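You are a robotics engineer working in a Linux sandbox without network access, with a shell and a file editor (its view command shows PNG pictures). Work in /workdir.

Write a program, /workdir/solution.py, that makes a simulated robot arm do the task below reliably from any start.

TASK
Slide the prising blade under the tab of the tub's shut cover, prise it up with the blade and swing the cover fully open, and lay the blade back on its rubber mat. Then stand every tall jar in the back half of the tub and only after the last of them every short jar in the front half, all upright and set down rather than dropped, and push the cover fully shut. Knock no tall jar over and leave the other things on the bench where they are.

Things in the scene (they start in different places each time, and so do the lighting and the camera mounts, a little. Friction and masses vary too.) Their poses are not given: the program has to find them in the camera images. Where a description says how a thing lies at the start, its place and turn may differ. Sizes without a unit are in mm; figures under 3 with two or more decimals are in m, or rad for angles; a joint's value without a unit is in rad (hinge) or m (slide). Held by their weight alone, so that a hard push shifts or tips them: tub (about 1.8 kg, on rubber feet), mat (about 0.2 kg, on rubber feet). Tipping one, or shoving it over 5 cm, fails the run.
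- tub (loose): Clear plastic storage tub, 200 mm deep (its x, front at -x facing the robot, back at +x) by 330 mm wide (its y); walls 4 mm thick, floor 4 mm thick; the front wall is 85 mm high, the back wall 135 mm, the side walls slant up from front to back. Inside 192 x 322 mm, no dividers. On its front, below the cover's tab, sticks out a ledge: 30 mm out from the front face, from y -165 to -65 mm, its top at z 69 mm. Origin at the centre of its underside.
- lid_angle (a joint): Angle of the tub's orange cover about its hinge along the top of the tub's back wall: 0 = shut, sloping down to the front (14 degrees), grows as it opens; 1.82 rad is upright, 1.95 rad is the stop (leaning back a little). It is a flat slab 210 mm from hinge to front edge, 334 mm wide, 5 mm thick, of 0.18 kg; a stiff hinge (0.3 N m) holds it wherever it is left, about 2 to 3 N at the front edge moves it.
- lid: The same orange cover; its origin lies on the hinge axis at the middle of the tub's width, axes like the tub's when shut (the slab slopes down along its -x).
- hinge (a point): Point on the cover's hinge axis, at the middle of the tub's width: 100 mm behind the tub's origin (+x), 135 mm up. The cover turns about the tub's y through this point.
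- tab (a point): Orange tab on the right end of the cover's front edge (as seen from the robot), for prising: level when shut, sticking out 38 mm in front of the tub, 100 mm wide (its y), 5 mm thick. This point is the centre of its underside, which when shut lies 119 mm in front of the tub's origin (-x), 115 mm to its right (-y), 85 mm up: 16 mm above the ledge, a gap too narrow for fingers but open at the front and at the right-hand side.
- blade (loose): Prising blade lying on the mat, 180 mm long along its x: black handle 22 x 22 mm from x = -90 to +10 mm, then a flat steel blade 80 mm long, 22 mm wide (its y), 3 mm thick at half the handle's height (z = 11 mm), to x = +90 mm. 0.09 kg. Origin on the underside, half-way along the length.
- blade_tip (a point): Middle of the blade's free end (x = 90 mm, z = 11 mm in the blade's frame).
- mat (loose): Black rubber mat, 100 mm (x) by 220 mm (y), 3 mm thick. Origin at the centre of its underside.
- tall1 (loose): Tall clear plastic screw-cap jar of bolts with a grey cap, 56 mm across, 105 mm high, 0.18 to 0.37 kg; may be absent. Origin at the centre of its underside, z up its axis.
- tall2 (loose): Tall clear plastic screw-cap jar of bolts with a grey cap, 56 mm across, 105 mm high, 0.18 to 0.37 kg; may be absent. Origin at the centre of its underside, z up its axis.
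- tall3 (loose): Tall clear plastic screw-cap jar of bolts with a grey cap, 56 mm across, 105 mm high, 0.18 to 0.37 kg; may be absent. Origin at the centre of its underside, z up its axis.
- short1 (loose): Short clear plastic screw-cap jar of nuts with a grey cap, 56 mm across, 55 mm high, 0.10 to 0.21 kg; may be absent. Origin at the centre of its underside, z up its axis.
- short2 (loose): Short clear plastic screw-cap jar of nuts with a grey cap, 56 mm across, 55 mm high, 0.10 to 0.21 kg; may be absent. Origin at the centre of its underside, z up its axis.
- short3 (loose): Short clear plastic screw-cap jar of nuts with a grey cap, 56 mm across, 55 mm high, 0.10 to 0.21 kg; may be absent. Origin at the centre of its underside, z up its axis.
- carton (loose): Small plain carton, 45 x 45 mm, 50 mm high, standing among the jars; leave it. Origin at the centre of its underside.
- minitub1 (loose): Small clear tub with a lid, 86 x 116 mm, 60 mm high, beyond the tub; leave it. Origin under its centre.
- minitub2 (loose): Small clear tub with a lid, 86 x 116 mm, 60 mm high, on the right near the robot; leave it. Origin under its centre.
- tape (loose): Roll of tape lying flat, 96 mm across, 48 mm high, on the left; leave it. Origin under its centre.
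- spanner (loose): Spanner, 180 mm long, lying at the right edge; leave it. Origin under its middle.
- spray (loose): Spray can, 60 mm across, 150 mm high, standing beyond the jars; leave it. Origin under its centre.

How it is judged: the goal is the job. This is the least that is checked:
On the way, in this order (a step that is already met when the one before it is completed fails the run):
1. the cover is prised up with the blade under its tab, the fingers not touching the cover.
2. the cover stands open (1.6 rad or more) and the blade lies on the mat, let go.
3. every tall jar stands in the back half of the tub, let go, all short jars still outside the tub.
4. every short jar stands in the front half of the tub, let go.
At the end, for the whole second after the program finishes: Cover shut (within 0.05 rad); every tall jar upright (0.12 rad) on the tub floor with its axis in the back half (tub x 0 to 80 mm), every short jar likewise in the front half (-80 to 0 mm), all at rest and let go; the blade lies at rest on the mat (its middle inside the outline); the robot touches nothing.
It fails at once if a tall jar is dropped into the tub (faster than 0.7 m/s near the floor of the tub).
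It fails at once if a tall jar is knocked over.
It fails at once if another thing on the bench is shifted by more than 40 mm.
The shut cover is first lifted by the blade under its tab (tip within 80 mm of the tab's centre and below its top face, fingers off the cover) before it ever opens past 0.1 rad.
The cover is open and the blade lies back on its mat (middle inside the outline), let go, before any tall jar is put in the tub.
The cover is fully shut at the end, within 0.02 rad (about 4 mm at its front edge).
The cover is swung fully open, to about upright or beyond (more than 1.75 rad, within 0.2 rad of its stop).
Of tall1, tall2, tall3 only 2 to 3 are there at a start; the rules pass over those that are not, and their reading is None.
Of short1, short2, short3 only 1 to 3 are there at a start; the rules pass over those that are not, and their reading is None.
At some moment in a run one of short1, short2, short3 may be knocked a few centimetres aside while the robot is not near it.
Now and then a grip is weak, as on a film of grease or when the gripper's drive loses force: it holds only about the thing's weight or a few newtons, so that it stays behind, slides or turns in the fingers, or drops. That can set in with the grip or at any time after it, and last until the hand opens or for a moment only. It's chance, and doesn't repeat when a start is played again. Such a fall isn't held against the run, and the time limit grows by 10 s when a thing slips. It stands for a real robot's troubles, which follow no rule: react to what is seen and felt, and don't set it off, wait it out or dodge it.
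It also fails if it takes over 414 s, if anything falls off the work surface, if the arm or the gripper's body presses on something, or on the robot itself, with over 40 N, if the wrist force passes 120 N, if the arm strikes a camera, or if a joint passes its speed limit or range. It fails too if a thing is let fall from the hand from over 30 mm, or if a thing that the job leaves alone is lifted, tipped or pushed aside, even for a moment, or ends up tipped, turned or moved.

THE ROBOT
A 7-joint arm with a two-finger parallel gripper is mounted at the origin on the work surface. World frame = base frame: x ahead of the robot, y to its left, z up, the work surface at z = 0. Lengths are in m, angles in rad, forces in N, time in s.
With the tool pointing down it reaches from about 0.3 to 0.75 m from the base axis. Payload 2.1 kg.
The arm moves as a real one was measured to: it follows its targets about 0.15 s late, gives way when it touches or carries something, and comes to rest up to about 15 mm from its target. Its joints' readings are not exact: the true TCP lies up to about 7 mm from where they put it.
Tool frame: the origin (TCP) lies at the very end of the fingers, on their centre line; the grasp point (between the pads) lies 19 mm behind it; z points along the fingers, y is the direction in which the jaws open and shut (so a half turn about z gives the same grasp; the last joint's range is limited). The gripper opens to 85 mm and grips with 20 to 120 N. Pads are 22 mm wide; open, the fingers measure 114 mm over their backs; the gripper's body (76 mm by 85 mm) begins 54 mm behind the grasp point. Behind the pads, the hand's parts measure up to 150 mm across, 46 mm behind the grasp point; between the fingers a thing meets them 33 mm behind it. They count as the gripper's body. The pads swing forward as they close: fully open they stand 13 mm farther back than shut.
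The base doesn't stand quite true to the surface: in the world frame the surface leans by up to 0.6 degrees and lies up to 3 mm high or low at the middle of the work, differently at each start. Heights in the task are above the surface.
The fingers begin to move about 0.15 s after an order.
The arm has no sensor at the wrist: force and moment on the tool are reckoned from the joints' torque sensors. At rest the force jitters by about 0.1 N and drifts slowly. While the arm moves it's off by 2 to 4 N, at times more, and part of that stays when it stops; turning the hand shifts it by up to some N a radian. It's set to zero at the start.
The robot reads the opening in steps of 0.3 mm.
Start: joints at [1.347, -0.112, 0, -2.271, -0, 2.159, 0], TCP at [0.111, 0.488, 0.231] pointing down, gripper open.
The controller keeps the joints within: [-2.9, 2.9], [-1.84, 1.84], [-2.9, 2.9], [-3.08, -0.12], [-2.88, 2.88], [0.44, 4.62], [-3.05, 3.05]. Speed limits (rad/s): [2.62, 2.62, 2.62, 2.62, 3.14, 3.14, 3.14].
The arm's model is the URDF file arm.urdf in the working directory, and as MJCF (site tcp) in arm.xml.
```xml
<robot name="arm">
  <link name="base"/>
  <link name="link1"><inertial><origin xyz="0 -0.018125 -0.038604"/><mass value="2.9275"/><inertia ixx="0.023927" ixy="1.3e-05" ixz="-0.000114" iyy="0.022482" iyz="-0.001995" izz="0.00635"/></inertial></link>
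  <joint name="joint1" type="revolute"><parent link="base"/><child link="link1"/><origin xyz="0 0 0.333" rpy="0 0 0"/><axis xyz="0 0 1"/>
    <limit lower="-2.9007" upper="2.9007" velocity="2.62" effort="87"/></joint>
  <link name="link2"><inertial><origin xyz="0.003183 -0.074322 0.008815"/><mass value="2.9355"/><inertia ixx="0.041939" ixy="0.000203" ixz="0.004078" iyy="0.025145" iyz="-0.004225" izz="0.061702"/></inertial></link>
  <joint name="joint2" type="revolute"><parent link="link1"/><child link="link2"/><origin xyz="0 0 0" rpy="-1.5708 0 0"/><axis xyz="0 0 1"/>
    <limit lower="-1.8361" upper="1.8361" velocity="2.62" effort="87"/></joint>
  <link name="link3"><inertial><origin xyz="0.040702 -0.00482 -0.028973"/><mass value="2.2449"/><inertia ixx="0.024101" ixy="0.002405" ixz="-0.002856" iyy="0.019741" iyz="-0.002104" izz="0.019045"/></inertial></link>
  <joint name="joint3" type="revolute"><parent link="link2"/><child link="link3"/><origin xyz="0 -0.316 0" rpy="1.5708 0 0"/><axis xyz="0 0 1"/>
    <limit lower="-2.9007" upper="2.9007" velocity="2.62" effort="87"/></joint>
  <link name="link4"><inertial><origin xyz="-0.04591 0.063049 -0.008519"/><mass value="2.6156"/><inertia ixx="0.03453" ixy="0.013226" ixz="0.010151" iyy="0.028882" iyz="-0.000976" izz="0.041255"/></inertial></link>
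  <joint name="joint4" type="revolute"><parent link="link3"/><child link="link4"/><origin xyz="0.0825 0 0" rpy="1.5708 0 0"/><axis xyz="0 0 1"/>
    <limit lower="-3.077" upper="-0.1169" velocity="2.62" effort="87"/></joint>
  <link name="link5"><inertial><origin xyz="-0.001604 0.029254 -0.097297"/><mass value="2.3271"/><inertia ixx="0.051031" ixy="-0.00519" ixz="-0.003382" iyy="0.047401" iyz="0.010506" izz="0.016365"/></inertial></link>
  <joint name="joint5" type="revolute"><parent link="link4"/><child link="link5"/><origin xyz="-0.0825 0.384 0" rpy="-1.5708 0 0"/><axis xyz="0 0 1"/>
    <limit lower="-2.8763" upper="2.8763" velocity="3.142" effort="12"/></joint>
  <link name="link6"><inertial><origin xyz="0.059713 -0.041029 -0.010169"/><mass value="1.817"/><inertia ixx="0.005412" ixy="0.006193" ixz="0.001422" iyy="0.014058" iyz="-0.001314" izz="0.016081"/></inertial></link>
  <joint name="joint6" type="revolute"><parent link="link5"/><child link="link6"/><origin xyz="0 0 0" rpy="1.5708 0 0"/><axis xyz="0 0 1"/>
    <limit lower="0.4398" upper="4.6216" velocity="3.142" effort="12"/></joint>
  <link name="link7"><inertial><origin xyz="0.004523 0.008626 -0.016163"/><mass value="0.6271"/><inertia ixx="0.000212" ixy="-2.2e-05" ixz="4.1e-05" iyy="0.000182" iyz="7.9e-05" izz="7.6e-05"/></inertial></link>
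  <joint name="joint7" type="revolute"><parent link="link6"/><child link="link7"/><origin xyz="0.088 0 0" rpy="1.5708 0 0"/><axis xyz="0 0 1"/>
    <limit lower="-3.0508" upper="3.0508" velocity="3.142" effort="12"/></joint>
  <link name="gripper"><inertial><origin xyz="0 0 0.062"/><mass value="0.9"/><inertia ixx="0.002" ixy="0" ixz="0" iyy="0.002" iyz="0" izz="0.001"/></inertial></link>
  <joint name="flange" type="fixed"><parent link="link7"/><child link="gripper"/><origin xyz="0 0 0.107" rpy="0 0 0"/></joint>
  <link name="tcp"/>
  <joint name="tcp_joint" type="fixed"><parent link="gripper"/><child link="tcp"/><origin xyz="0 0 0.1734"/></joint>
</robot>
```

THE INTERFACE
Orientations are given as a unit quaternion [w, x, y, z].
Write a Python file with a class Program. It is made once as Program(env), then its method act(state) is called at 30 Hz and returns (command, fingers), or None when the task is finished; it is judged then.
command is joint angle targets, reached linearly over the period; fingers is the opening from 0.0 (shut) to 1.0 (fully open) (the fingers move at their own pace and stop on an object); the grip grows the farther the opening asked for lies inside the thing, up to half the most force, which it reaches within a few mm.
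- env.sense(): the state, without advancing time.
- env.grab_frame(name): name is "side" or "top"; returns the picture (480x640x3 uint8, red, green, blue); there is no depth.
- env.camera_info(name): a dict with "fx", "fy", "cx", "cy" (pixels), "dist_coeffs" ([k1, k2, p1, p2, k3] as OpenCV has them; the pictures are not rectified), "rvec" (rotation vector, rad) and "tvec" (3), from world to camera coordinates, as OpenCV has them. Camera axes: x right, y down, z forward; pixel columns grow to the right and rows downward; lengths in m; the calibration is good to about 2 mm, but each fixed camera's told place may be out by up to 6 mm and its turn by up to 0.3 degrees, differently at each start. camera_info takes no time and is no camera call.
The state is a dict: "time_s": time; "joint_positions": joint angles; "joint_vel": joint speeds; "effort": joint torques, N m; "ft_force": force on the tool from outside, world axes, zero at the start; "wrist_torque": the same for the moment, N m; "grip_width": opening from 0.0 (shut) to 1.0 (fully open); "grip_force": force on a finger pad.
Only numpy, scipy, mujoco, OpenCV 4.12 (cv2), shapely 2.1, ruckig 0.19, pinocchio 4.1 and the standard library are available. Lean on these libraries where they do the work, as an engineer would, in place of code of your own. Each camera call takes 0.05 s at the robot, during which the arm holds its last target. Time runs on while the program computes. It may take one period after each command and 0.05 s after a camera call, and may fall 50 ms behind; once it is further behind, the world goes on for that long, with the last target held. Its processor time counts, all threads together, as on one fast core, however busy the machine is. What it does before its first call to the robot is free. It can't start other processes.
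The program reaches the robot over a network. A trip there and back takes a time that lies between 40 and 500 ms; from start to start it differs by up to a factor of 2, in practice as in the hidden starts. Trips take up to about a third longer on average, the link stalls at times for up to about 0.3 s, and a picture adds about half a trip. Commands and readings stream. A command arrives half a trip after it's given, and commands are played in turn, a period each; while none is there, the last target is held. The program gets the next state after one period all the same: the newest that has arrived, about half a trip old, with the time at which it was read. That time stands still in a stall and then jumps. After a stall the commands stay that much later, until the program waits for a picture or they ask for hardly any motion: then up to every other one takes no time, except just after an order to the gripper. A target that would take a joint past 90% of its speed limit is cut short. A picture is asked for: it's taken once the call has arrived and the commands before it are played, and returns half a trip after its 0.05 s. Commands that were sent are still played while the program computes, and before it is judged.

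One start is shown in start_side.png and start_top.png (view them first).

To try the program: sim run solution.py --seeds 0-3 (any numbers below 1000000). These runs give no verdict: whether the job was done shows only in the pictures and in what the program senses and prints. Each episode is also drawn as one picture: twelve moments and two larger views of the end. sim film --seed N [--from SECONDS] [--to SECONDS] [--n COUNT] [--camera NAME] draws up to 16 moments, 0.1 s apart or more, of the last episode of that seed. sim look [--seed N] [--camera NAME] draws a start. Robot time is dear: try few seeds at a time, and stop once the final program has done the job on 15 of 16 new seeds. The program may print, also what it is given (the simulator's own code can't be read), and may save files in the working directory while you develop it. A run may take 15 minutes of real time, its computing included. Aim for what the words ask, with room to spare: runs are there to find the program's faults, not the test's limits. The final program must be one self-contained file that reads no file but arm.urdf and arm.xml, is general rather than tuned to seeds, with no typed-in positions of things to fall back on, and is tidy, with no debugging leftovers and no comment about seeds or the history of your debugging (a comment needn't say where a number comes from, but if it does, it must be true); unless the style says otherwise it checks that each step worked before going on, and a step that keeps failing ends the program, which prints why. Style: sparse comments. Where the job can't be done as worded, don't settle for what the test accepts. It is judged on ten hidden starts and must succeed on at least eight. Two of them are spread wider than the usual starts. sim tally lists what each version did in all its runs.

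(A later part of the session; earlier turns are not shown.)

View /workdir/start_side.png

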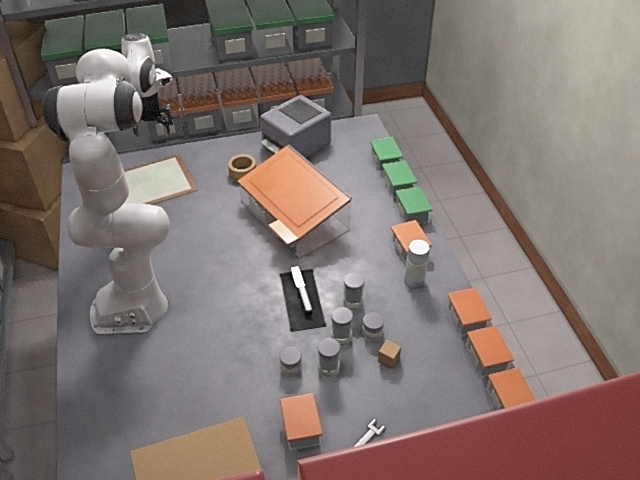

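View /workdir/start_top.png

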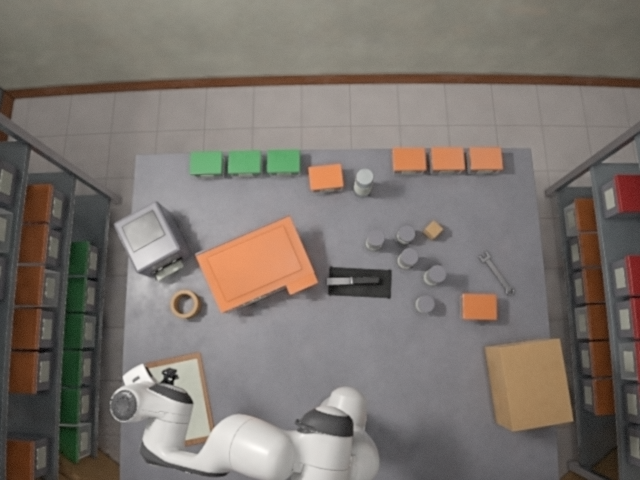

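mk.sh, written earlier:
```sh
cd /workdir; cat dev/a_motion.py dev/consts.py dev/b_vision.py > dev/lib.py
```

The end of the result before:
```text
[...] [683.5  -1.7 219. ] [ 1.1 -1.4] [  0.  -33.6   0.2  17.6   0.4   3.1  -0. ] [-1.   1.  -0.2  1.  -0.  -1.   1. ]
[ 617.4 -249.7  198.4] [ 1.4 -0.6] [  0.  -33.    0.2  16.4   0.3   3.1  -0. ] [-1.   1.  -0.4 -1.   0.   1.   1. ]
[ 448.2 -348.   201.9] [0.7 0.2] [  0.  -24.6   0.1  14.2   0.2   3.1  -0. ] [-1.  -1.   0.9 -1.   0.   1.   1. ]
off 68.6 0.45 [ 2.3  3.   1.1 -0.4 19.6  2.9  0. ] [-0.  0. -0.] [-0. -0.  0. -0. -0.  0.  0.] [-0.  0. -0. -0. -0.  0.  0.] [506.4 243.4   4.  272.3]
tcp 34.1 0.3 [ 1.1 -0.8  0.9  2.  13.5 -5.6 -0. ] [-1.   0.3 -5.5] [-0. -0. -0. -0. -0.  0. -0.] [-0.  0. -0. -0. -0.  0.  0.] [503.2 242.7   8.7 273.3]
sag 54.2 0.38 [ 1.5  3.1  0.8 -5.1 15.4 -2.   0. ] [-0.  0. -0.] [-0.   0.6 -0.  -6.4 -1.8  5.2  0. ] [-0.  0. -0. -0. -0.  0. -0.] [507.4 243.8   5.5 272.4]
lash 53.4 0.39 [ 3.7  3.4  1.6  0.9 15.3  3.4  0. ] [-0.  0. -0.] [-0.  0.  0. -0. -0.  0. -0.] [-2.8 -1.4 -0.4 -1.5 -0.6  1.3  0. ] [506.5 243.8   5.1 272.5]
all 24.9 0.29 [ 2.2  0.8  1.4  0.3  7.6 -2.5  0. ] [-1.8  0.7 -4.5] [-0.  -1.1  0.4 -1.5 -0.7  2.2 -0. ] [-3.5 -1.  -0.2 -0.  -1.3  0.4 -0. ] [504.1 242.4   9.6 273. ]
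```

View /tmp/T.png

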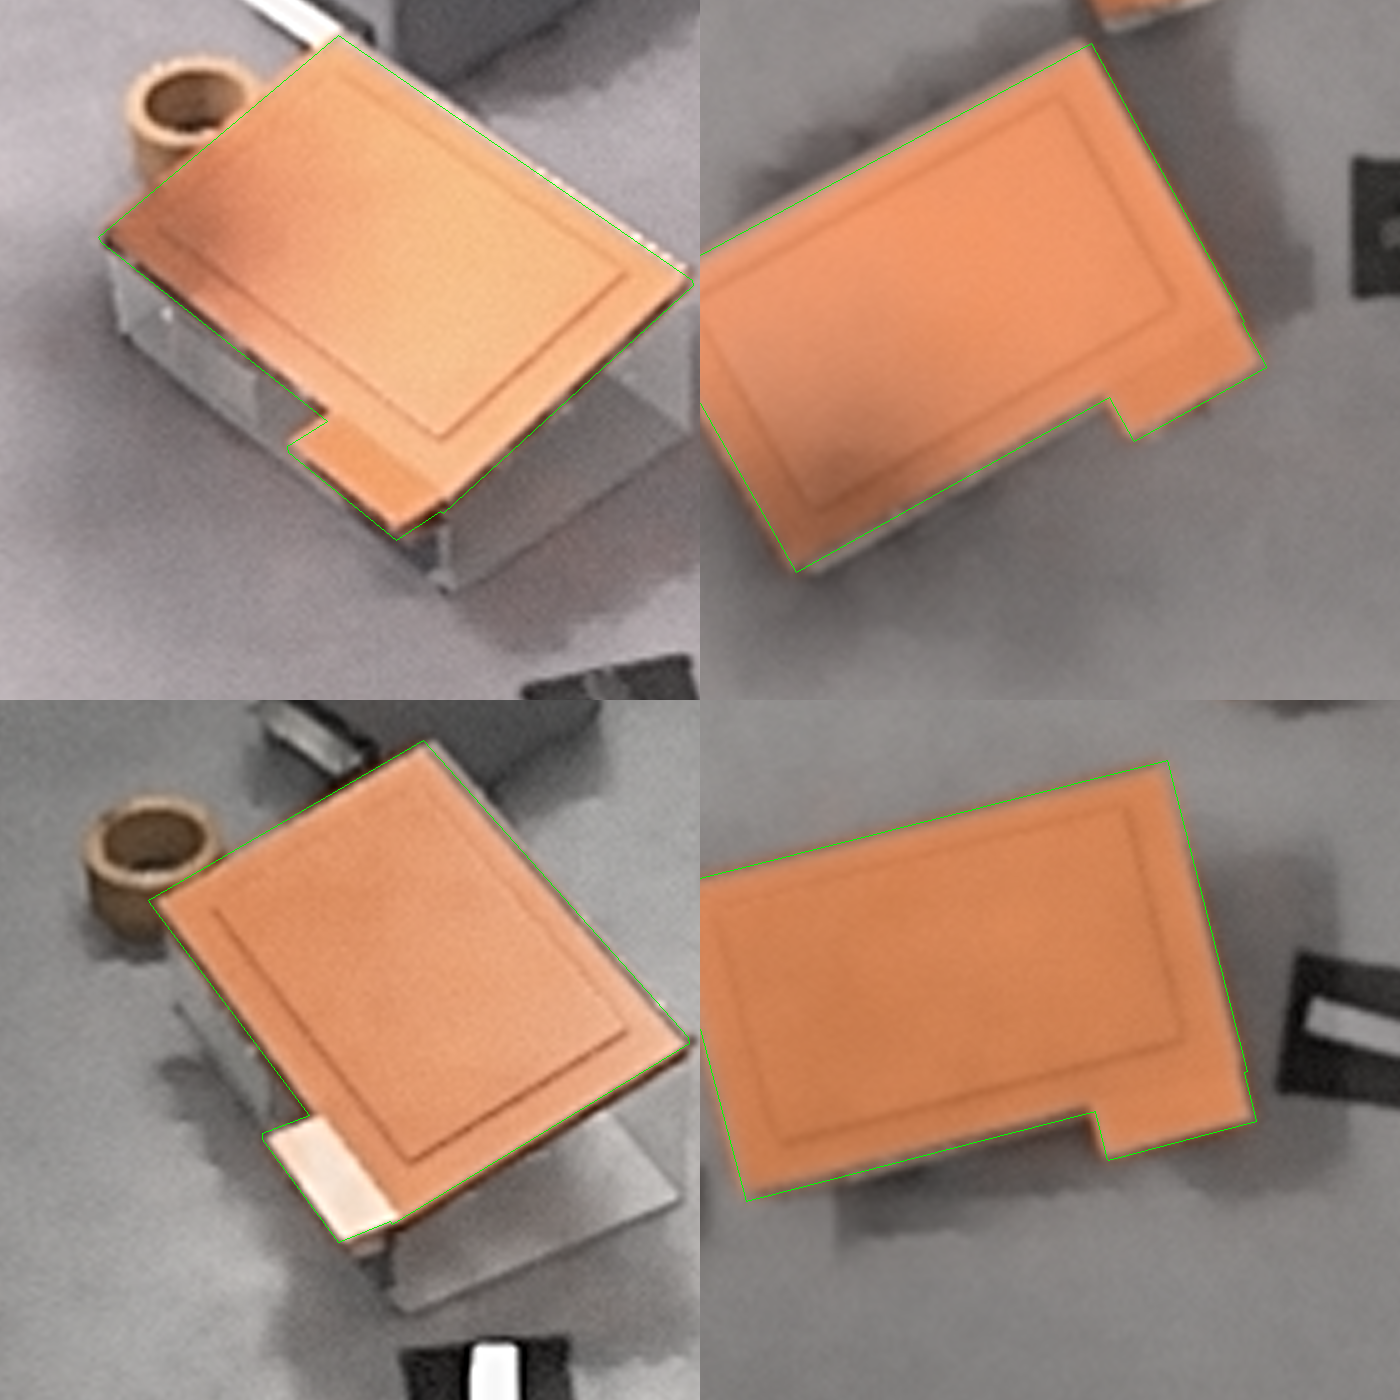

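```bash
cd /workdir; cat > dev/c3.py <<'E'
import sys;sys.path.insert(0,'dev')
import lib
from lib import *
import pickle
np.set_printoptions(precision=1,suppress=True,linewidth=170)
def setp(x):
    x=np.array(x)/1e3
    lib.PADS=np.r_[box([-x[0],x[0]],[-x[1],x[1]],[-x[11]]),box([-x[12],x[12]],[-x[2],x[2]],[-.046])]
    lib.LINK_WIDTH=2*x[3];lib.LINKAGE=[(0,-x[4]),(x[5],-x[6]),(x[7],-x[8]),(x[9],-x[10]),(0,-.1)]
    lib.BODY=box([-.04,.04],[-.045,.045],[-.088,-.17])
D=[]
for s in (1,2):
  log,ims,info=pickle.load(open(f'data/e2_{s}.pkl','rb'));cams={n:Camera(info[n]) for n in info}
  D.append((cams,[(st['joint_positions'],{n:View(cams[n],[im[n]]) for n in im}) for st,im in ims],Kinematics()))
x=np.array([ 8,10,15.5,11.5,43.5,32.5,51.,60.5,89.,56.5,95.5,6,9])
for it in range(5):
  setp(x);O=[];dz=[]
  for cams,L,k in D:
    S=[]
    for c in cams.values():c.correct(np.zeros(6))
    for n in cams:S+=sight_fingers(k,[(v[n],q) for q,v in L[(2 if n=='side' else 1):-1] if n=='side' or abs(k.fk(q)[1][2,2])<.8])
    spread=np.r_[np.tile([.0035]*3+[.003]*3,2),[.003]*7,.03]
    def miss(x):
        for c,ch in zip(cams.values(),x[:12].reshape(2,6)):c.correct(ch)
        o=[]
        for c,q,px in S:
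            p,R=k.fk(q+x[12:19]);o.append(c.project(p+R[:,2]*x[19])-px)
        return np.ravel(o)
    r=least_squares(lambda x:np.r_[miss(x)/.3,x/spread],0*spread,x_scale=spread);m=miss(r.x);dz.append(r.x[19]*1e3)
    print(round(r.cost,1),m.std().round(2),r.x[:12]*1e3,r.x[12:]*1e3,'touch',k.fk(L[-1][0]+r.x[12:19])[0][2]*1e3)
    if it==4:print(m.reshape(-1,2).T)
    for c,q,px in S:
        v=[v for qq,v in L if qq is q][0];v=[w for w in v.values() if w.camera is c][0];O.append((v,*k.fk(q+r.x[12:19])))
  x[[4,6,8,10,11]]-=np.mean(dz)
  def f(x):
    setp(x);return -np.mean([finger_contrast(v,*finger_rim(v.camera,p,R),np.zeros((1,2)))[0] for v,p,R in O])
  best=f(x)
  for st in (2,1,1,.5):
      for j in range(len(x)):
        for sg in (1,-1):
            y=x.copy();y[j]+=sg*st;c=f(y)
            if c<best:best=c;x=y;break
  print(x,best)
E
python dev/c3.py
```

```text
21.0 0.2 [-2.   5.3 -0.1 -1.6 -0.3  0.2  2.1 -2.7 -0.4 -2.3 -3.   1. ] [ 1.1  2.7  0.4  1.3 12.5 -5.8  0.  -1.2] touch 1.1959227511025572
27.4 0.26 [-5.3 -0.7 -0.3  1.6  1.8 -1.9 -1.6  0.5 -3.4  2.7  1.1  3.7] [ 1.3  0.4  0.6  2.5 12.6 -6.3 -0.  -0.1] touch -0.39575386414900104
[ 7.  10.  15.5  9.5 43.1 31.5 49.6 60.5 89.6 56.5 96.1  6.6  5. ] -0.71645904
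24.1 0.23 [-2.7  5.5 -0.1 -2.1 -0.7 -0.2  2.3 -2.5 -1.2 -2.1 -2.8  1.7] [ 1.6  2.8  0.7  2.5 12.3 -5.9 -0.  -0.9] touch 1.4778206017368734
31.1 0.28 [-6.  -0.7  0.   0.6  1.5 -2.7 -1.6  0.7 -4.6  2.9  1.3  4.6] [ 1.8  0.1  1.2  3.5 12.8 -6.7  0.  -0.6] touch -0.04967388999579936
[ 7.  10.  16.  10.5 45.9 30.5 50.4 60.5 90.4 56.5 96.9  8.4  5. ] -0.71898
21.6 0.21 [-2.3  5.1 -0.  -2.  -0.5 -0.3  2.2 -2.6 -0.4 -2.4 -2.8  1.6] [ 1.3  2.7  0.6  2.3 12.3 -5.6  0.   0.8] touch 1.4412793597302354
28.7 0.27 [-5.9 -0.4 -0.   0.9  1.4 -2.6 -1.6  0.7 -3.8  2.6  1.2  4.6] [ 1.7  0.4  1.   3.7 12.3 -6.3  0.   1.2] touch -0.10541221978177528
[ 7.  10.  16.  10.5 48.9 30.  49.4 60.5 89.4 56.5 95.9  7.9  5. ] -0.7212809
20.6 0.2 [-2.4  5.   0.1 -1.9 -0.7 -0.2  2.3 -2.6 -0.5 -2.5 -2.8  1.7] [ 1.4  2.9  0.5  2.3 11.8 -5.3 -0.   0.5] touch 1.4207869188084532
28.6 0.27 [-5.8 -0.5 -0.1  0.8  1.4 -2.8 -1.6  0.8 -3.8  2.6  1.2  4.5] [ 1.8  0.3  1.   3.6 12.5 -6.3  0.   0.7] touch -0.09282705271304592
[ 7.  10.  16.  10.5 48.8 29.5 48.8 60.5 88.8 56.5 95.3  7.3  5. ] -0.72151023
22.1 0.21 [-2.5  5.2  0.  -1.9 -0.6 -0.3  2.3 -2.6 -0.3 -2.5 -2.8  1.7] [ 1.5  2.9  0.6  2.3 12.2 -5.6  0.   0.1] touch 1.3978728703425702
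[[ 0.3 -0.3 -0.1 -0.1 -0.2  0.  -0.1  0.2  0.2  0.1  0.   0.2 -0.3  0.1  0.1 -0. ]
 [-0.5  0.1 -0.1 -0.3 -0.4  0.1  0.2  0.4  0.2  0.2  0.1  0.1 -0.1 -0.   0.1 -0.2]]
28.5 0.26 [-5.7 -0.9 -0.2  0.8  1.6 -2.7 -1.6  0.8 -3.7  2.7  1.2  4.4] [ 1.7  0.2  1.   3.4 12.8 -6.7 -0.   0.5] touch -0.16079378817371315
[[ 0.2  0.1 -0.5  0.4 -0.7  0.   0.1  0.4 -0.  -0.  -0.   0.1  0.1  0.  -0.2 -0. ]
 [-0.4 -0.3 -0.2 -0.1 -0.4  0.5  0.3  0.1  0.2  0.2 -0.   0.2  0.1  0.1 -0.1 -0.2]]
[ 7.  10.  16.  10.5 49.  29.  49.  60.5 88.5 56.5 95.   7.5  5. ] -0.72204876
```

```bash
cd /workdir; cat >> dev/consts.py <<'E'
E
python - <<'E'
s=open('dev/b_vision.py').read()
s=s.replace('''    links = [np.array([[x, side * y, z] for y, z in LINKAGE for x in (-LINK_WIDTH / 2, LINK_WIDTH / 2)]) for side in (1, -1)]
    points, normals = rim(camera.outline([tcp + part @ rotation.T for part in (PADS, *links)]), 0.8)
    keep = ~shapely.contains_xy(camera.outline([tcp + BODY @ rotation.T]), *points.T)
''','''    pads = np.r_[box([-0.007, 0.007], [-0.01, 0.01], [-0.0075]), box([-0.005, 0.005], [-0.016, 0.016], [-0.046])]
    profile = [(0, -0.049), (0.029, -0.049), (0.0605, -0.0885), (0.0565, -0.095), (0, -0.1)]
    links = [np.array([[x, side * y, z] for y, z in profile for x in (-0.0105, 0.0105)]) for side in (1, -1)]
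    body = box([-0.04, 0.04], [-0.045, 0.045], [-0.088, -0.17])
    points, normals = rim(camera.outline([tcp + part @ rotation.T for part in (pads, *links)]), 0.8)
    keep = ~shapely.contains_xy(camera.outline([tcp + body @ rotation.T]), *points.T)
''').replace("[0.003] * 7]","[0.004] * 4, [0.009] * 3]")
open('dev/b_vision.py','w').write(s)
E
sh dev/mk.sh; cat > dev/c4.py <<'E'
import sys;sys.path.insert(0,'dev')
import lib
from lib import *
import pickle
np.set_printoptions(precision=1,suppress=True,linewidth=170)
for s in (1,2):
  log,ims,info=pickle.load(open(f'data/e2_{s}.pkl','rb'));cams={n:Camera(info[n]) for n in info};k=Kinematics()
  L=[(st['joint_positions'],{n:View(cams[n],[im[n]]) for n in im}) for st,im in ims];S=[]
  for n in cams:S+=sight_fingers(k,[(v[n],q) for q,v in L[(2 if n=='side' else 1):-1] if n=='side' or abs(k.fk(q)[1][2,2])<.8])
  print(calibrate(k,list(cams.values()),S),k.offset*1e3,'touch',k.fk(L[-1][0])[0]*1e3)
  top,side=L[0][1]['top'],L[0][1]['side'];tub=find_tub(top,side);mat=find_mat(top);print(tub*1e3,mat*1e3)
  sheet=box([-0.05, 0.05], [-0.11, 0.11], [0, 0.003])
  print('mat',*[np.array(a)*1e3 for a in fit_outline([(v.camera,-v.grey/120) for v in(top,side)],lambda v:[placed(sheet,v)],mat,[.02,.02,.02,.1],.15)])
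  for name,ch in dict(orange=lambda v:v.orange,rb=lambda v:(v.rgb[...,0]-v.rgb[...,2])/200,rb2=lambda v:(v.rgb[...,0]-.5*v.rgb[...,2])/200).items():
   for face in (0,1):
    P=(lambda v:cover_parts(v,0)) if not face else (lambda v:[p[1::2] for p in cover_parts(v,0)])
    for vs in ((top,side),(top,)):
      print(name,face,len(vs),*[np.array(a)*1e3 for a in fit_outline([(v.camera,ch(v)) for v in vs],P,tub*[1,1,0,1],[.02,.02,.02 if len(vs)>1 else 1e-5,.1],.08)],end='   ')
    print()
E
python dev/c4.py
```

```text
[0.6 0.3 0.1 0.2 0.4 0.1 0.  0.3 0.2 0.2 0.1 0.2 0.3 0.1 0.1 0.2] [ 1.8  2.2  1.1  2.7 15.8 -7.6  0. ] touch [350.4 -19.2   1.6]
[489.2 245.    1.6 476.5] [ 546.2 -134.    -0.   -23.6]
mat [ 545.7 -133.6    1.   -28.6] 948.9795918367347
orange 0 2 [489.2 244.9   1.7 476.6] 738.6363636363636   orange 0 1 [487.3 250.2   0.  477.2] 645.1612903225806   
orange 1 2 [490.  243.9   0.2 475.8] 750.0   orange 1 1 [487.2 250.1   0.  476. ] 634.4086021505376   
rb 0 2 [488.9 248.8   1.9 480.8] 857.9545454545454   rb 0 1 [488.5 248.7  -0.  484.7] 989.247311827957   
rb 1 2 [489.2 248.9  -0.  480.9] 926.1363636363636   rb 1 1 [488.4 248.6  -0.  484.1] 989.247311827957   
rb2 0 2 [489.  248.5   6.2 483.4] 875.7062146892656   rb2 0 1 [488.5 249.   -0.  493.4] 860.2150537634409   
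rb2 1 2 [489.4 248.5   3.9 483.1] 875.0   rb2 1 1 [488.3 248.9  -0.  492.5] 849.4623655913979   
[0.2 0.1 0.6 0.4 1.2 0.2 0.2 0.3 0.1 0.2 0.  0.1 0.2 0.1 0.2 0.1] [ 1.3 -1.8  0.9  3.9 17.2 -6.5 -0. ] touch [351.7 -19.7   0.7]
[503.4 241.8  14.  272.7] [ 481.9  -79.1   -0.  3006.5]
mat [ 482.   -78.5    4.3 3007.3] 979.1666666666666
orange 0 2 [503.3 241.6  14.2 272.8] 565.7142857142858   orange 0 1 [505.2 247.2   0.  270. ] 582.4175824175825   
orange 1 2 [502.8 241.9  15.1 270.2] 594.2857142857143   orange 1 1 [505.2 247.2   0.  269.7] 582.4175824175825   
rb 0 2 [504.9 245.3   6.5 269.8] 878.6127167630058   rb 0 1 [505.4 246.1  -0.  273. ] 989.0109890109891   
rb 1 2 [505.4 245.4   4.6 269.3] 866.2790697674418   rb 1 1 [505.4 246.   -0.  271.9] 989.0109890109891   
rb2 0 2 [505.4 245.5   7.8 267.8] 641.6184971098265   rb2 0 1 [504.8 246.1  -0.  275.3] 868.1318681318681   
rb2 1 2 [505.3 245.7   4.7 271.1] 790.6976744186046   rb2 1 1 [504.7 246.   -0.  274.3] 868.1318681318681
```

```bash
cd /workdir; python - <<'E'
s=open('dev/b_vision.py').read()
s=s.replace('''        return (self.rgb[..., 0] - self.rgb[..., 2]) / (self.rgb[..., 0] + 15)
''','''        chroma = self.rgb[..., 0] - self.rgb[..., 2]
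        return chroma / np.median(self.grey[140:330, 180:440])
''').replace("0.11, 0.005) > 0.25","0.11, 0.005) > 0.4").replace("[0.02, 0.02, 0.004, 0.1], 0.08)","[0.02, 0.02, 0.004, 0.1], 0.12)")
s=s.replace('''    def plan(self''','''    @cached_property
    def edges(self):
        """Edge direction as a doubled-angle unit vector, fading out for faint edges, and the edge strength."""
        log = cv2.GaussianBlur(np.log(self.rgb + 10), (0, 0), 0.6)
        gx, gy = (cv2.Sobel(log, -1, *order, scale=1 / 8) for order in ((1, 0), (0, 1)))
        xx, yy, xy = (gx * gx).mean(axis=2), (gy * gy).mean(axis=2), (gx * gy).mean(axis=2)
        norm = xx + yy + 0.007 ** 2
        return (xx - yy) / norm, 2 * xy / norm, np.sqrt(xx + yy)

    def alignment(self, curves):
        """How well the picture's edges follow each of the world polylines (..., points, 3), per segment, -1 to 1."""
        pixels = self.camera.project(curves)
        middle, step = (pixels[..., 1:, :] + pixels[..., :-1, :]) / 2, np.diff(pixels, axis=-2)
        angle = 2 * np.arctan2(step[..., 1], step[..., 0])
        return -sample(self.edges[0], middle) * np.cos(angle) - sample(self.edges[1], middle) * np.sin(angle)

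    def plan(self''')
s+='''

def arc(centres, radius, start=0.0, stop=2 * np.pi, count=33):
    angles = np.linspace(start, stop, count)
    return np.asarray(centres)[..., None, :] + radius * np.c_[np.cos(angles), np.sin(angles), 0 * angles]


def cap_candidates(top, floor):
    """Points at mid-height that are seen in line with a plain grey disc of a cap's size."""
    cell, z = 0.002, floor + 0.08
    log = cv2.GaussianBlur(np.log(top.plan(top.rgb, z, cell).clip(0) + 10), (0, 0), 1.0)
    gx, gy = (cv2.Sobel(log, -1, *order, scale=1 / 8) for order in ((1, 0), (0, 1)))
    xx, yy, xy = (gx * gx).mean(axis=2), (gy * gy).mean(axis=2), (gx * gy).mean(axis=2)
    norm = xx + yy + 0.004 ** 2
    y, x = np.mgrid[-18:19, -18:19]
    radius, angle = np.hypot(x, y), 2 * np.arctan2(y, x)
    ring = np.exp(-(radius - JAR_RADIUS / cell) ** 2)
    ring /= ring.sum()
    disc = (radius < 9) / np.sum(radius < 9)
    score = cv2.filter2D((xx - yy) / norm, -1, ring * np.cos(angle)) + cv2.filter2D(2 * xy / norm, -1, ring * np.sin(angle))
    score -= 30 * np.maximum(cv2.filter2D(np.sqrt(xx + yy), -1, disc) - 0.004, 0)
    score -= cv2.filter2D(top.plan(top.colour, z, cell), -1, disc) > 0.25
    rows, columns = np.nonzero((score == cv2.dilate(score, np.ones((11, 11)))) & (score > 0.33))
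    return [np.r_[BENCH[0] + cell * np.array(at), z] for at in zip(columns, rows)]
'''
open('dev/b_vision.py','w').write(s)
E
echo 'JAR_RADIUS = 0.028' >> dev/consts.py
sh dev/mk.sh; cat > dev/off.py <<'E'
import sys;sys.path.insert(0,'dev')
from lib import *
import pickle
np.set_printoptions(precision=2,suppress=True,linewidth=190)
def views(s):
    d=pickle.load(open(f'data/s{s}.pkl','rb'));top,side=[View(Camera(d['info'][n]),d['im'][n]) for n in('top','side')]
    tub=find_tub(top,side);mat=find_mat(top);sheet=box([-0.05, 0.05], [-0.11, 0.11], [0, 0.003])
    f=lambda v:fit_outline([(v.camera,v.orange)],lambda x:cover_parts(x,0),tub*[1,1,0,1],[.02,.02,1e-5,.1],.12,(7,4,2.5))
    (a,qa),(b,qb)=f(top),f(side);side.camera.correct(np.r_[(a-b)[:3],0,0,0])
    m,qm=fit_outline([(side.camera,-side.grey/np.median(side.grey[140:330,180:440]))],lambda v:[placed(sheet,v)],mat,[.02,.02,1e-5,.1],.15)
    side.camera.correct(np.r_[(a-b+mat-m)[:3],0,0,0])
    return top,side,a,mat,(qa,qb,qm)
E
cat > dev/j1.py <<'E'
from off import *
P={.055:[],.105:[]}
for s in range(20):
    top,side,tub,mat,q=views(s);print(s,tub,mat,np.array(q))
    for c in cap_candidates(top,0):
        if not(.25<c[0]<.88 and -.6<c[1]<.1):continue
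        r=[]
        for h in(.055,.105,.15):
            C=top.camera.slide(c,h)+np.c_[grid(.002,.0005),np.zeros(81)];a=top.alignment(arc(C,.028)).mean(-1);p=C[a.argmax()]
            b=side.alignment(arc(p+np.c_[grid(.006,.001),np.zeros(169)],.028)).mean(-1);r+=[a.max(),b.max()]
            if h in P and b.max()>.6 and a.max()>.45 and p[1]<-.2:
                az=azimuth(top.camera.centre-p);zs=np.arange(-.02,h,.002);pr=[]
                for v in(top,side):
                    az=azimuth(v.camera.centre-p);pr.append(v.alignment(arc(np.c_[np.tile(p[:2],(len(zs),1)),zs],.028,az-1.1,az+1.1,13)).mean(-1))
                    pr.append(sample(v.grey,v.camera.project(arc(np.c_[np.tile(p[:2],(len(zs),1)),zs],.028,az-.5,az+.5,13))).mean(-1)/sample(v.grey,v.camera.project(p[None])))
                P[h].append(pr)
        if s<4:print('   ',c[:2],np.array(r))
from plot import plot
rows=[]
for h in P:
    A=np.array(P[h]);zs=np.arange(-.02,h,.002)*1e3;print(len(A))
    for j in range(4):rows.append((f'{h} {j}',[(zs,np.percentile(A[:,j],k,axis=0)) for k in(10,50,90)]))
plot(rows,W=1000,H=150)
E
PYTHONPATH=dev python dev/j1.py
```

View /tmp/T.png

```text
Traceback (most recent call last):
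  File "/workdir/dev/j1.py", line 1, in <module>
    from off import *
  File "/workdir/dev/off.py", line 2, in <module>
    from lib import *
  File "/workdir/dev/lib.py", line 6, in <module>
    import cv2
ModuleNotFoundError: No module named 'cv2'
```

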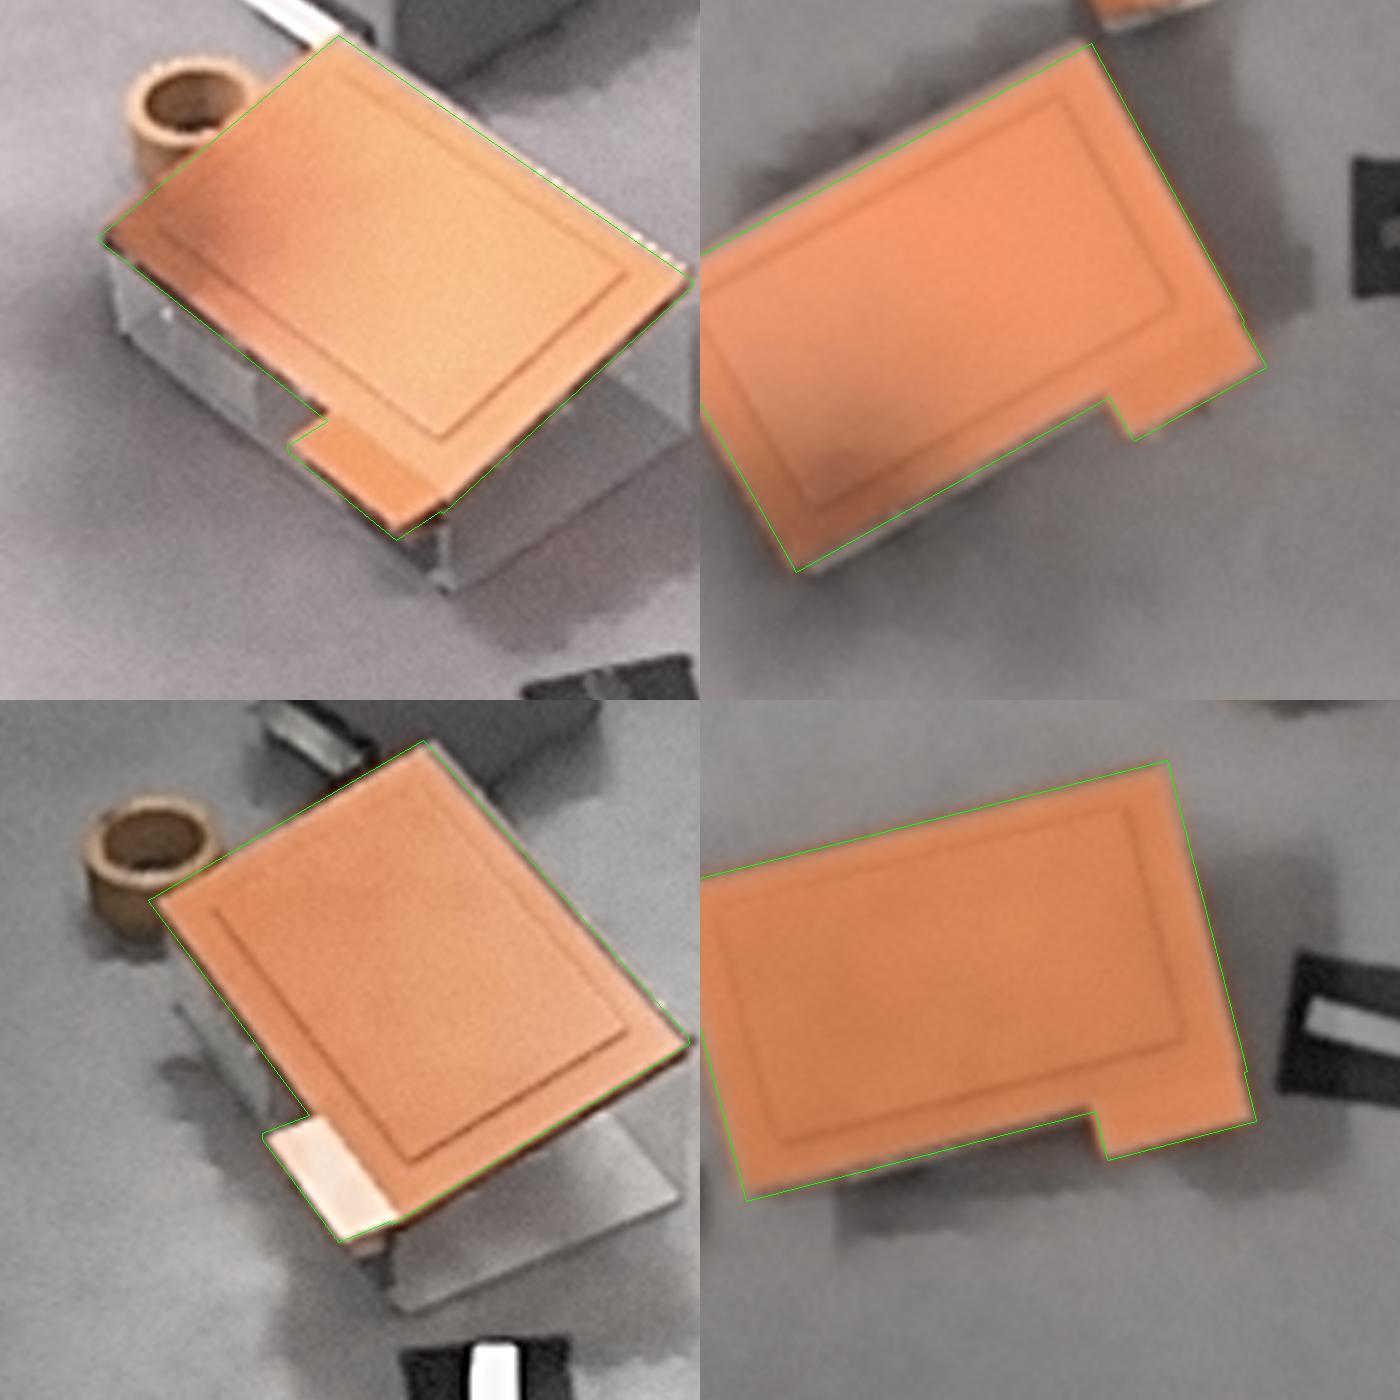

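```bash
cd /workdir; python dev/j1.py
```

View /tmp/T.png

```text
0 [0.52 0.23 0.   0.25] [ 0.46 -0.07 -0.    0.07] [1.   0.59 0.94]
    [ 0.65 -0.42] [ 0.48  0.16  0.49  0.19  0.5  -0.08]
    [ 0.45 -0.4 ] [0.62 0.03 0.58 0.2  0.55 0.07]
    [ 0.34 -0.38] [ 0.37  0.3   0.35 -0.02  0.33  0.14]
    [ 0.63 -0.34] [0.76 0.16 0.73 0.78 0.68 0.07]
    [ 0.37 -0.28] [0.6  0.46 0.59 0.81 0.58 0.19]
    [ 0.85 -0.1 ] [ 0.97 -0.05  0.97  0.31  0.97  0.88]
    [0.52 0.03] [ 0.42 -0.04  0.41  0.25  0.4   0.22]
    [0.61 0.04] [0.37 0.1  0.39 0.22 0.38 0.15]
1 [ 0.48  0.26 -0.    0.48] [ 0.54 -0.13 -0.   -0.02] [1.  0.8 0.9]
    [ 0.3  -0.55] [0.32 0.18 0.33 0.16 0.32 0.26]
    [ 0.46 -0.46] [0.73 0.84 0.63 0.   0.52 0.14]
    [ 0.59 -0.37] [ 0.64 -0.08  0.64  0.22  0.65 -0.02]
    [ 0.55 -0.32] [0.87 0.19 0.81 0.64 0.76 0.08]
    [ 0.33 -0.32] [0.61 0.72 0.52 0.08 0.41 0.18]
    [ 0.72 -0.28] [0.56 0.3  0.59 0.12 0.62 0.07]
    [ 0.4  -0.26] [ 0.59  0.61  0.64  0.09  0.67 -0.01]
    [ 0.25 -0.24] [0.33 0.19 0.35 0.07 0.36 0.17]
    [ 0.68 -0.24] [0.73 0.19 0.65 0.69 0.56 0.13]
    [ 0.6  -0.16] [0.42 0.09 0.42 0.2  0.4  0.13]
    [ 0.81 -0.15] [0.97 0.1  0.97 0.22 0.96 0.72]
    [ 0.87 -0.13] [0.36 0.12 0.39 0.28 0.39 0.1 ]
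    [0.5  0.03] [0.45 0.19 0.45 0.18 0.44 0.14]
2 [0.51 0.25 0.   0.27] [ 0.49 -0.08 -0.    3.  ] [1.   0.9  0.96]
    [ 0.33 -0.59] [ 0.42  0.02  0.43  0.07  0.44 -0.13]
    [ 0.56 -0.45] [0.65 0.61 0.63 0.19 0.61 0.31]
    [ 0.58 -0.4 ] [0.65 0.7  0.6  0.21 0.58 0.13]
    [ 0.39 -0.38] [0.75 0.54 0.72 0.27 0.69 0.18]
    [ 0.57 -0.32] [0.4  0.15 0.41 0.28 0.41 0.01]
    [ 0.57 -0.31] [0.33 0.14 0.32 0.19 0.3  0.15]
    [ 0.65 -0.3 ] [0.69 0.16 0.66 0.75 0.61 0.4 ]
    [ 0.68 -0.14] [0.69 0.12 0.68 0.86 0.65 0.17]
    [ 0.8  -0.11] [0.96 0.04 0.97 0.01 0.96 0.98]
    [ 0.55 -0.11] [0.37 0.26 0.37 0.09 0.37 0.33]
    [ 0.69 -0.06] [ 0.36  0.09  0.39 -0.05  0.41 -0.03]
    [0.41 0.01] [ 0.55  0.18  0.56 -0.06  0.55  0.1 ]
    [0.58 0.03] [0.4  0.08 0.43 0.2  0.44 0.19]
    [0.85 0.04] [0.42 0.23 0.43 0.41 0.44 0.2 ]
3 [ 0.48  0.25 -0.    0.4 ] [ 0.56 -0.07 -0.    3.04] [1.   0.87 0.79]
    [ 0.27 -0.57] [0.33 0.21 0.33 0.19 0.33 0.05]
    [ 0.36 -0.49] [ 0.57  0.1   0.58 -0.06  0.58  0.14]
    [ 0.4  -0.45] [ 0.72  0.78  0.7  -0.02  0.66  0.13]
    [ 0.26 -0.36] [ 0.7  -0.13  0.7  -0.03  0.69  0.1 ]
    [ 0.45 -0.34] [0.59 0.09 0.59 0.1  0.59 0.19]
    [ 0.3  -0.33] [ 0.72  0.77  0.68 -0.05  0.62  0.02]
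    [ 0.52 -0.27] [0.6  0.27 0.55 0.76 0.49 0.25]
    [ 0.61 -0.25] [0.71 0.58 0.67 0.09 0.62 0.2 ]
    [ 0.53 -0.2 ] [ 0.33  0.22  0.33  0.2   0.33 -0.04]
    [ 0.63 -0.2 ] [ 0.33  0.21  0.31  0.21  0.29 -0.13]
    [ 0.63 -0.14] [ 0.6   0.09  0.6  -0.02  0.59  0.34]
    [ 0.64 -0.13] [0.49 0.03 0.49 0.07 0.49 0.17]
    [ 0.8  -0.12] [ 0.79  0.05  0.77 -0.04  0.72  0.83]
    [ 0.7  -0.06] [0.56 0.14 0.55 0.78 0.54 0.13]
    [ 0.8  -0.06] [0.39 0.18 0.38 0.36 0.36 0.37]
    [ 0.4  -0.04] [0.33 0.17 0.32 0.11 0.31 0.13]
    [ 0.41 -0.03] [0.33 0.16 0.33 0.17 0.31 0.27]
    [ 0.47 -0.01] [0.37 0.18 0.35 0.2  0.34 0.18]
    [0.36 0.06] [0.37 0.05 0.38 0.17 0.38 0.15]
    [0.58 0.06] [ 0.44 -0.01  0.44  0.28  0.44  0.02]
4 [ 0.55  0.27 -0.    0.26] [ 0.53 -0.09 -0.    3.04] [0.97 1.   0.98]
5 [ 0.53  0.27 -0.    0.31] [ 0.49 -0.09 -0.    3.  ] [1.   0.45 1.  ]
6 [ 0.6   0.13 -0.    0.34] [ 0.45 -0.11 -0.    3.09] [0.96 0.99 1.  ]
7 [ 0.5   0.25 -0.    0.3 ] [ 0.54 -0.07 -0.    0.1 ] [1.   0.99 0.94]
8 [ 0.56  0.18 -0.    0.45] [ 0.44 -0.2  -0.   -0.04] [0.99 0.86 0.91]
9 [ 0.49  0.31 -0.    0.44] [ 0.48 -0.07 -0.    0.12] [1.   0.33 0.92]
10 [ 0.49  0.28 -0.    0.28] [ 0.5  -0.12 -0.    0.09] [1.   0.96 1.  ]
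11 [ 0.51  0.25 -0.    0.26] [ 0.49 -0.11 -0.    3.03] [1.   0.99 1.  ]
12 [ 0.54  0.23 -0.    0.29] [ 0.56 -0.18 -0.    3.02] [0.99 1.   0.98]
13 [ 0.5   0.29 -0.    0.31] [ 0.41 -0.21 -0.    2.99] [1.   0.99 0.96]
14 [ 0.56  0.24 -0.    0.47] [ 0.48 -0.12 -0.    0.07] [1.   0.86 0.88]
Traceback (most recent call last):
  File "/workdir/dev/j1.py", line 4, in <module>
    top,side,tub,mat,q=views(s);print(s,tub,mat,np.array(q))
                       ~~~~~^^^
  File "/workdir/dev/off.py", line 7, in views
    tub=find_tub(top,side);mat=find_mat(top);sheet=box([-0.05, 0.05], [-0.11, 0.11], [0, 0.003])
                               ~~~~~~~~^^^^^
  File "/workdir/dev/lib.py", line 415, in find_mat
    raise Failure("the mat is not to be seen")
lib.Failure: the mat is not to be seen
```

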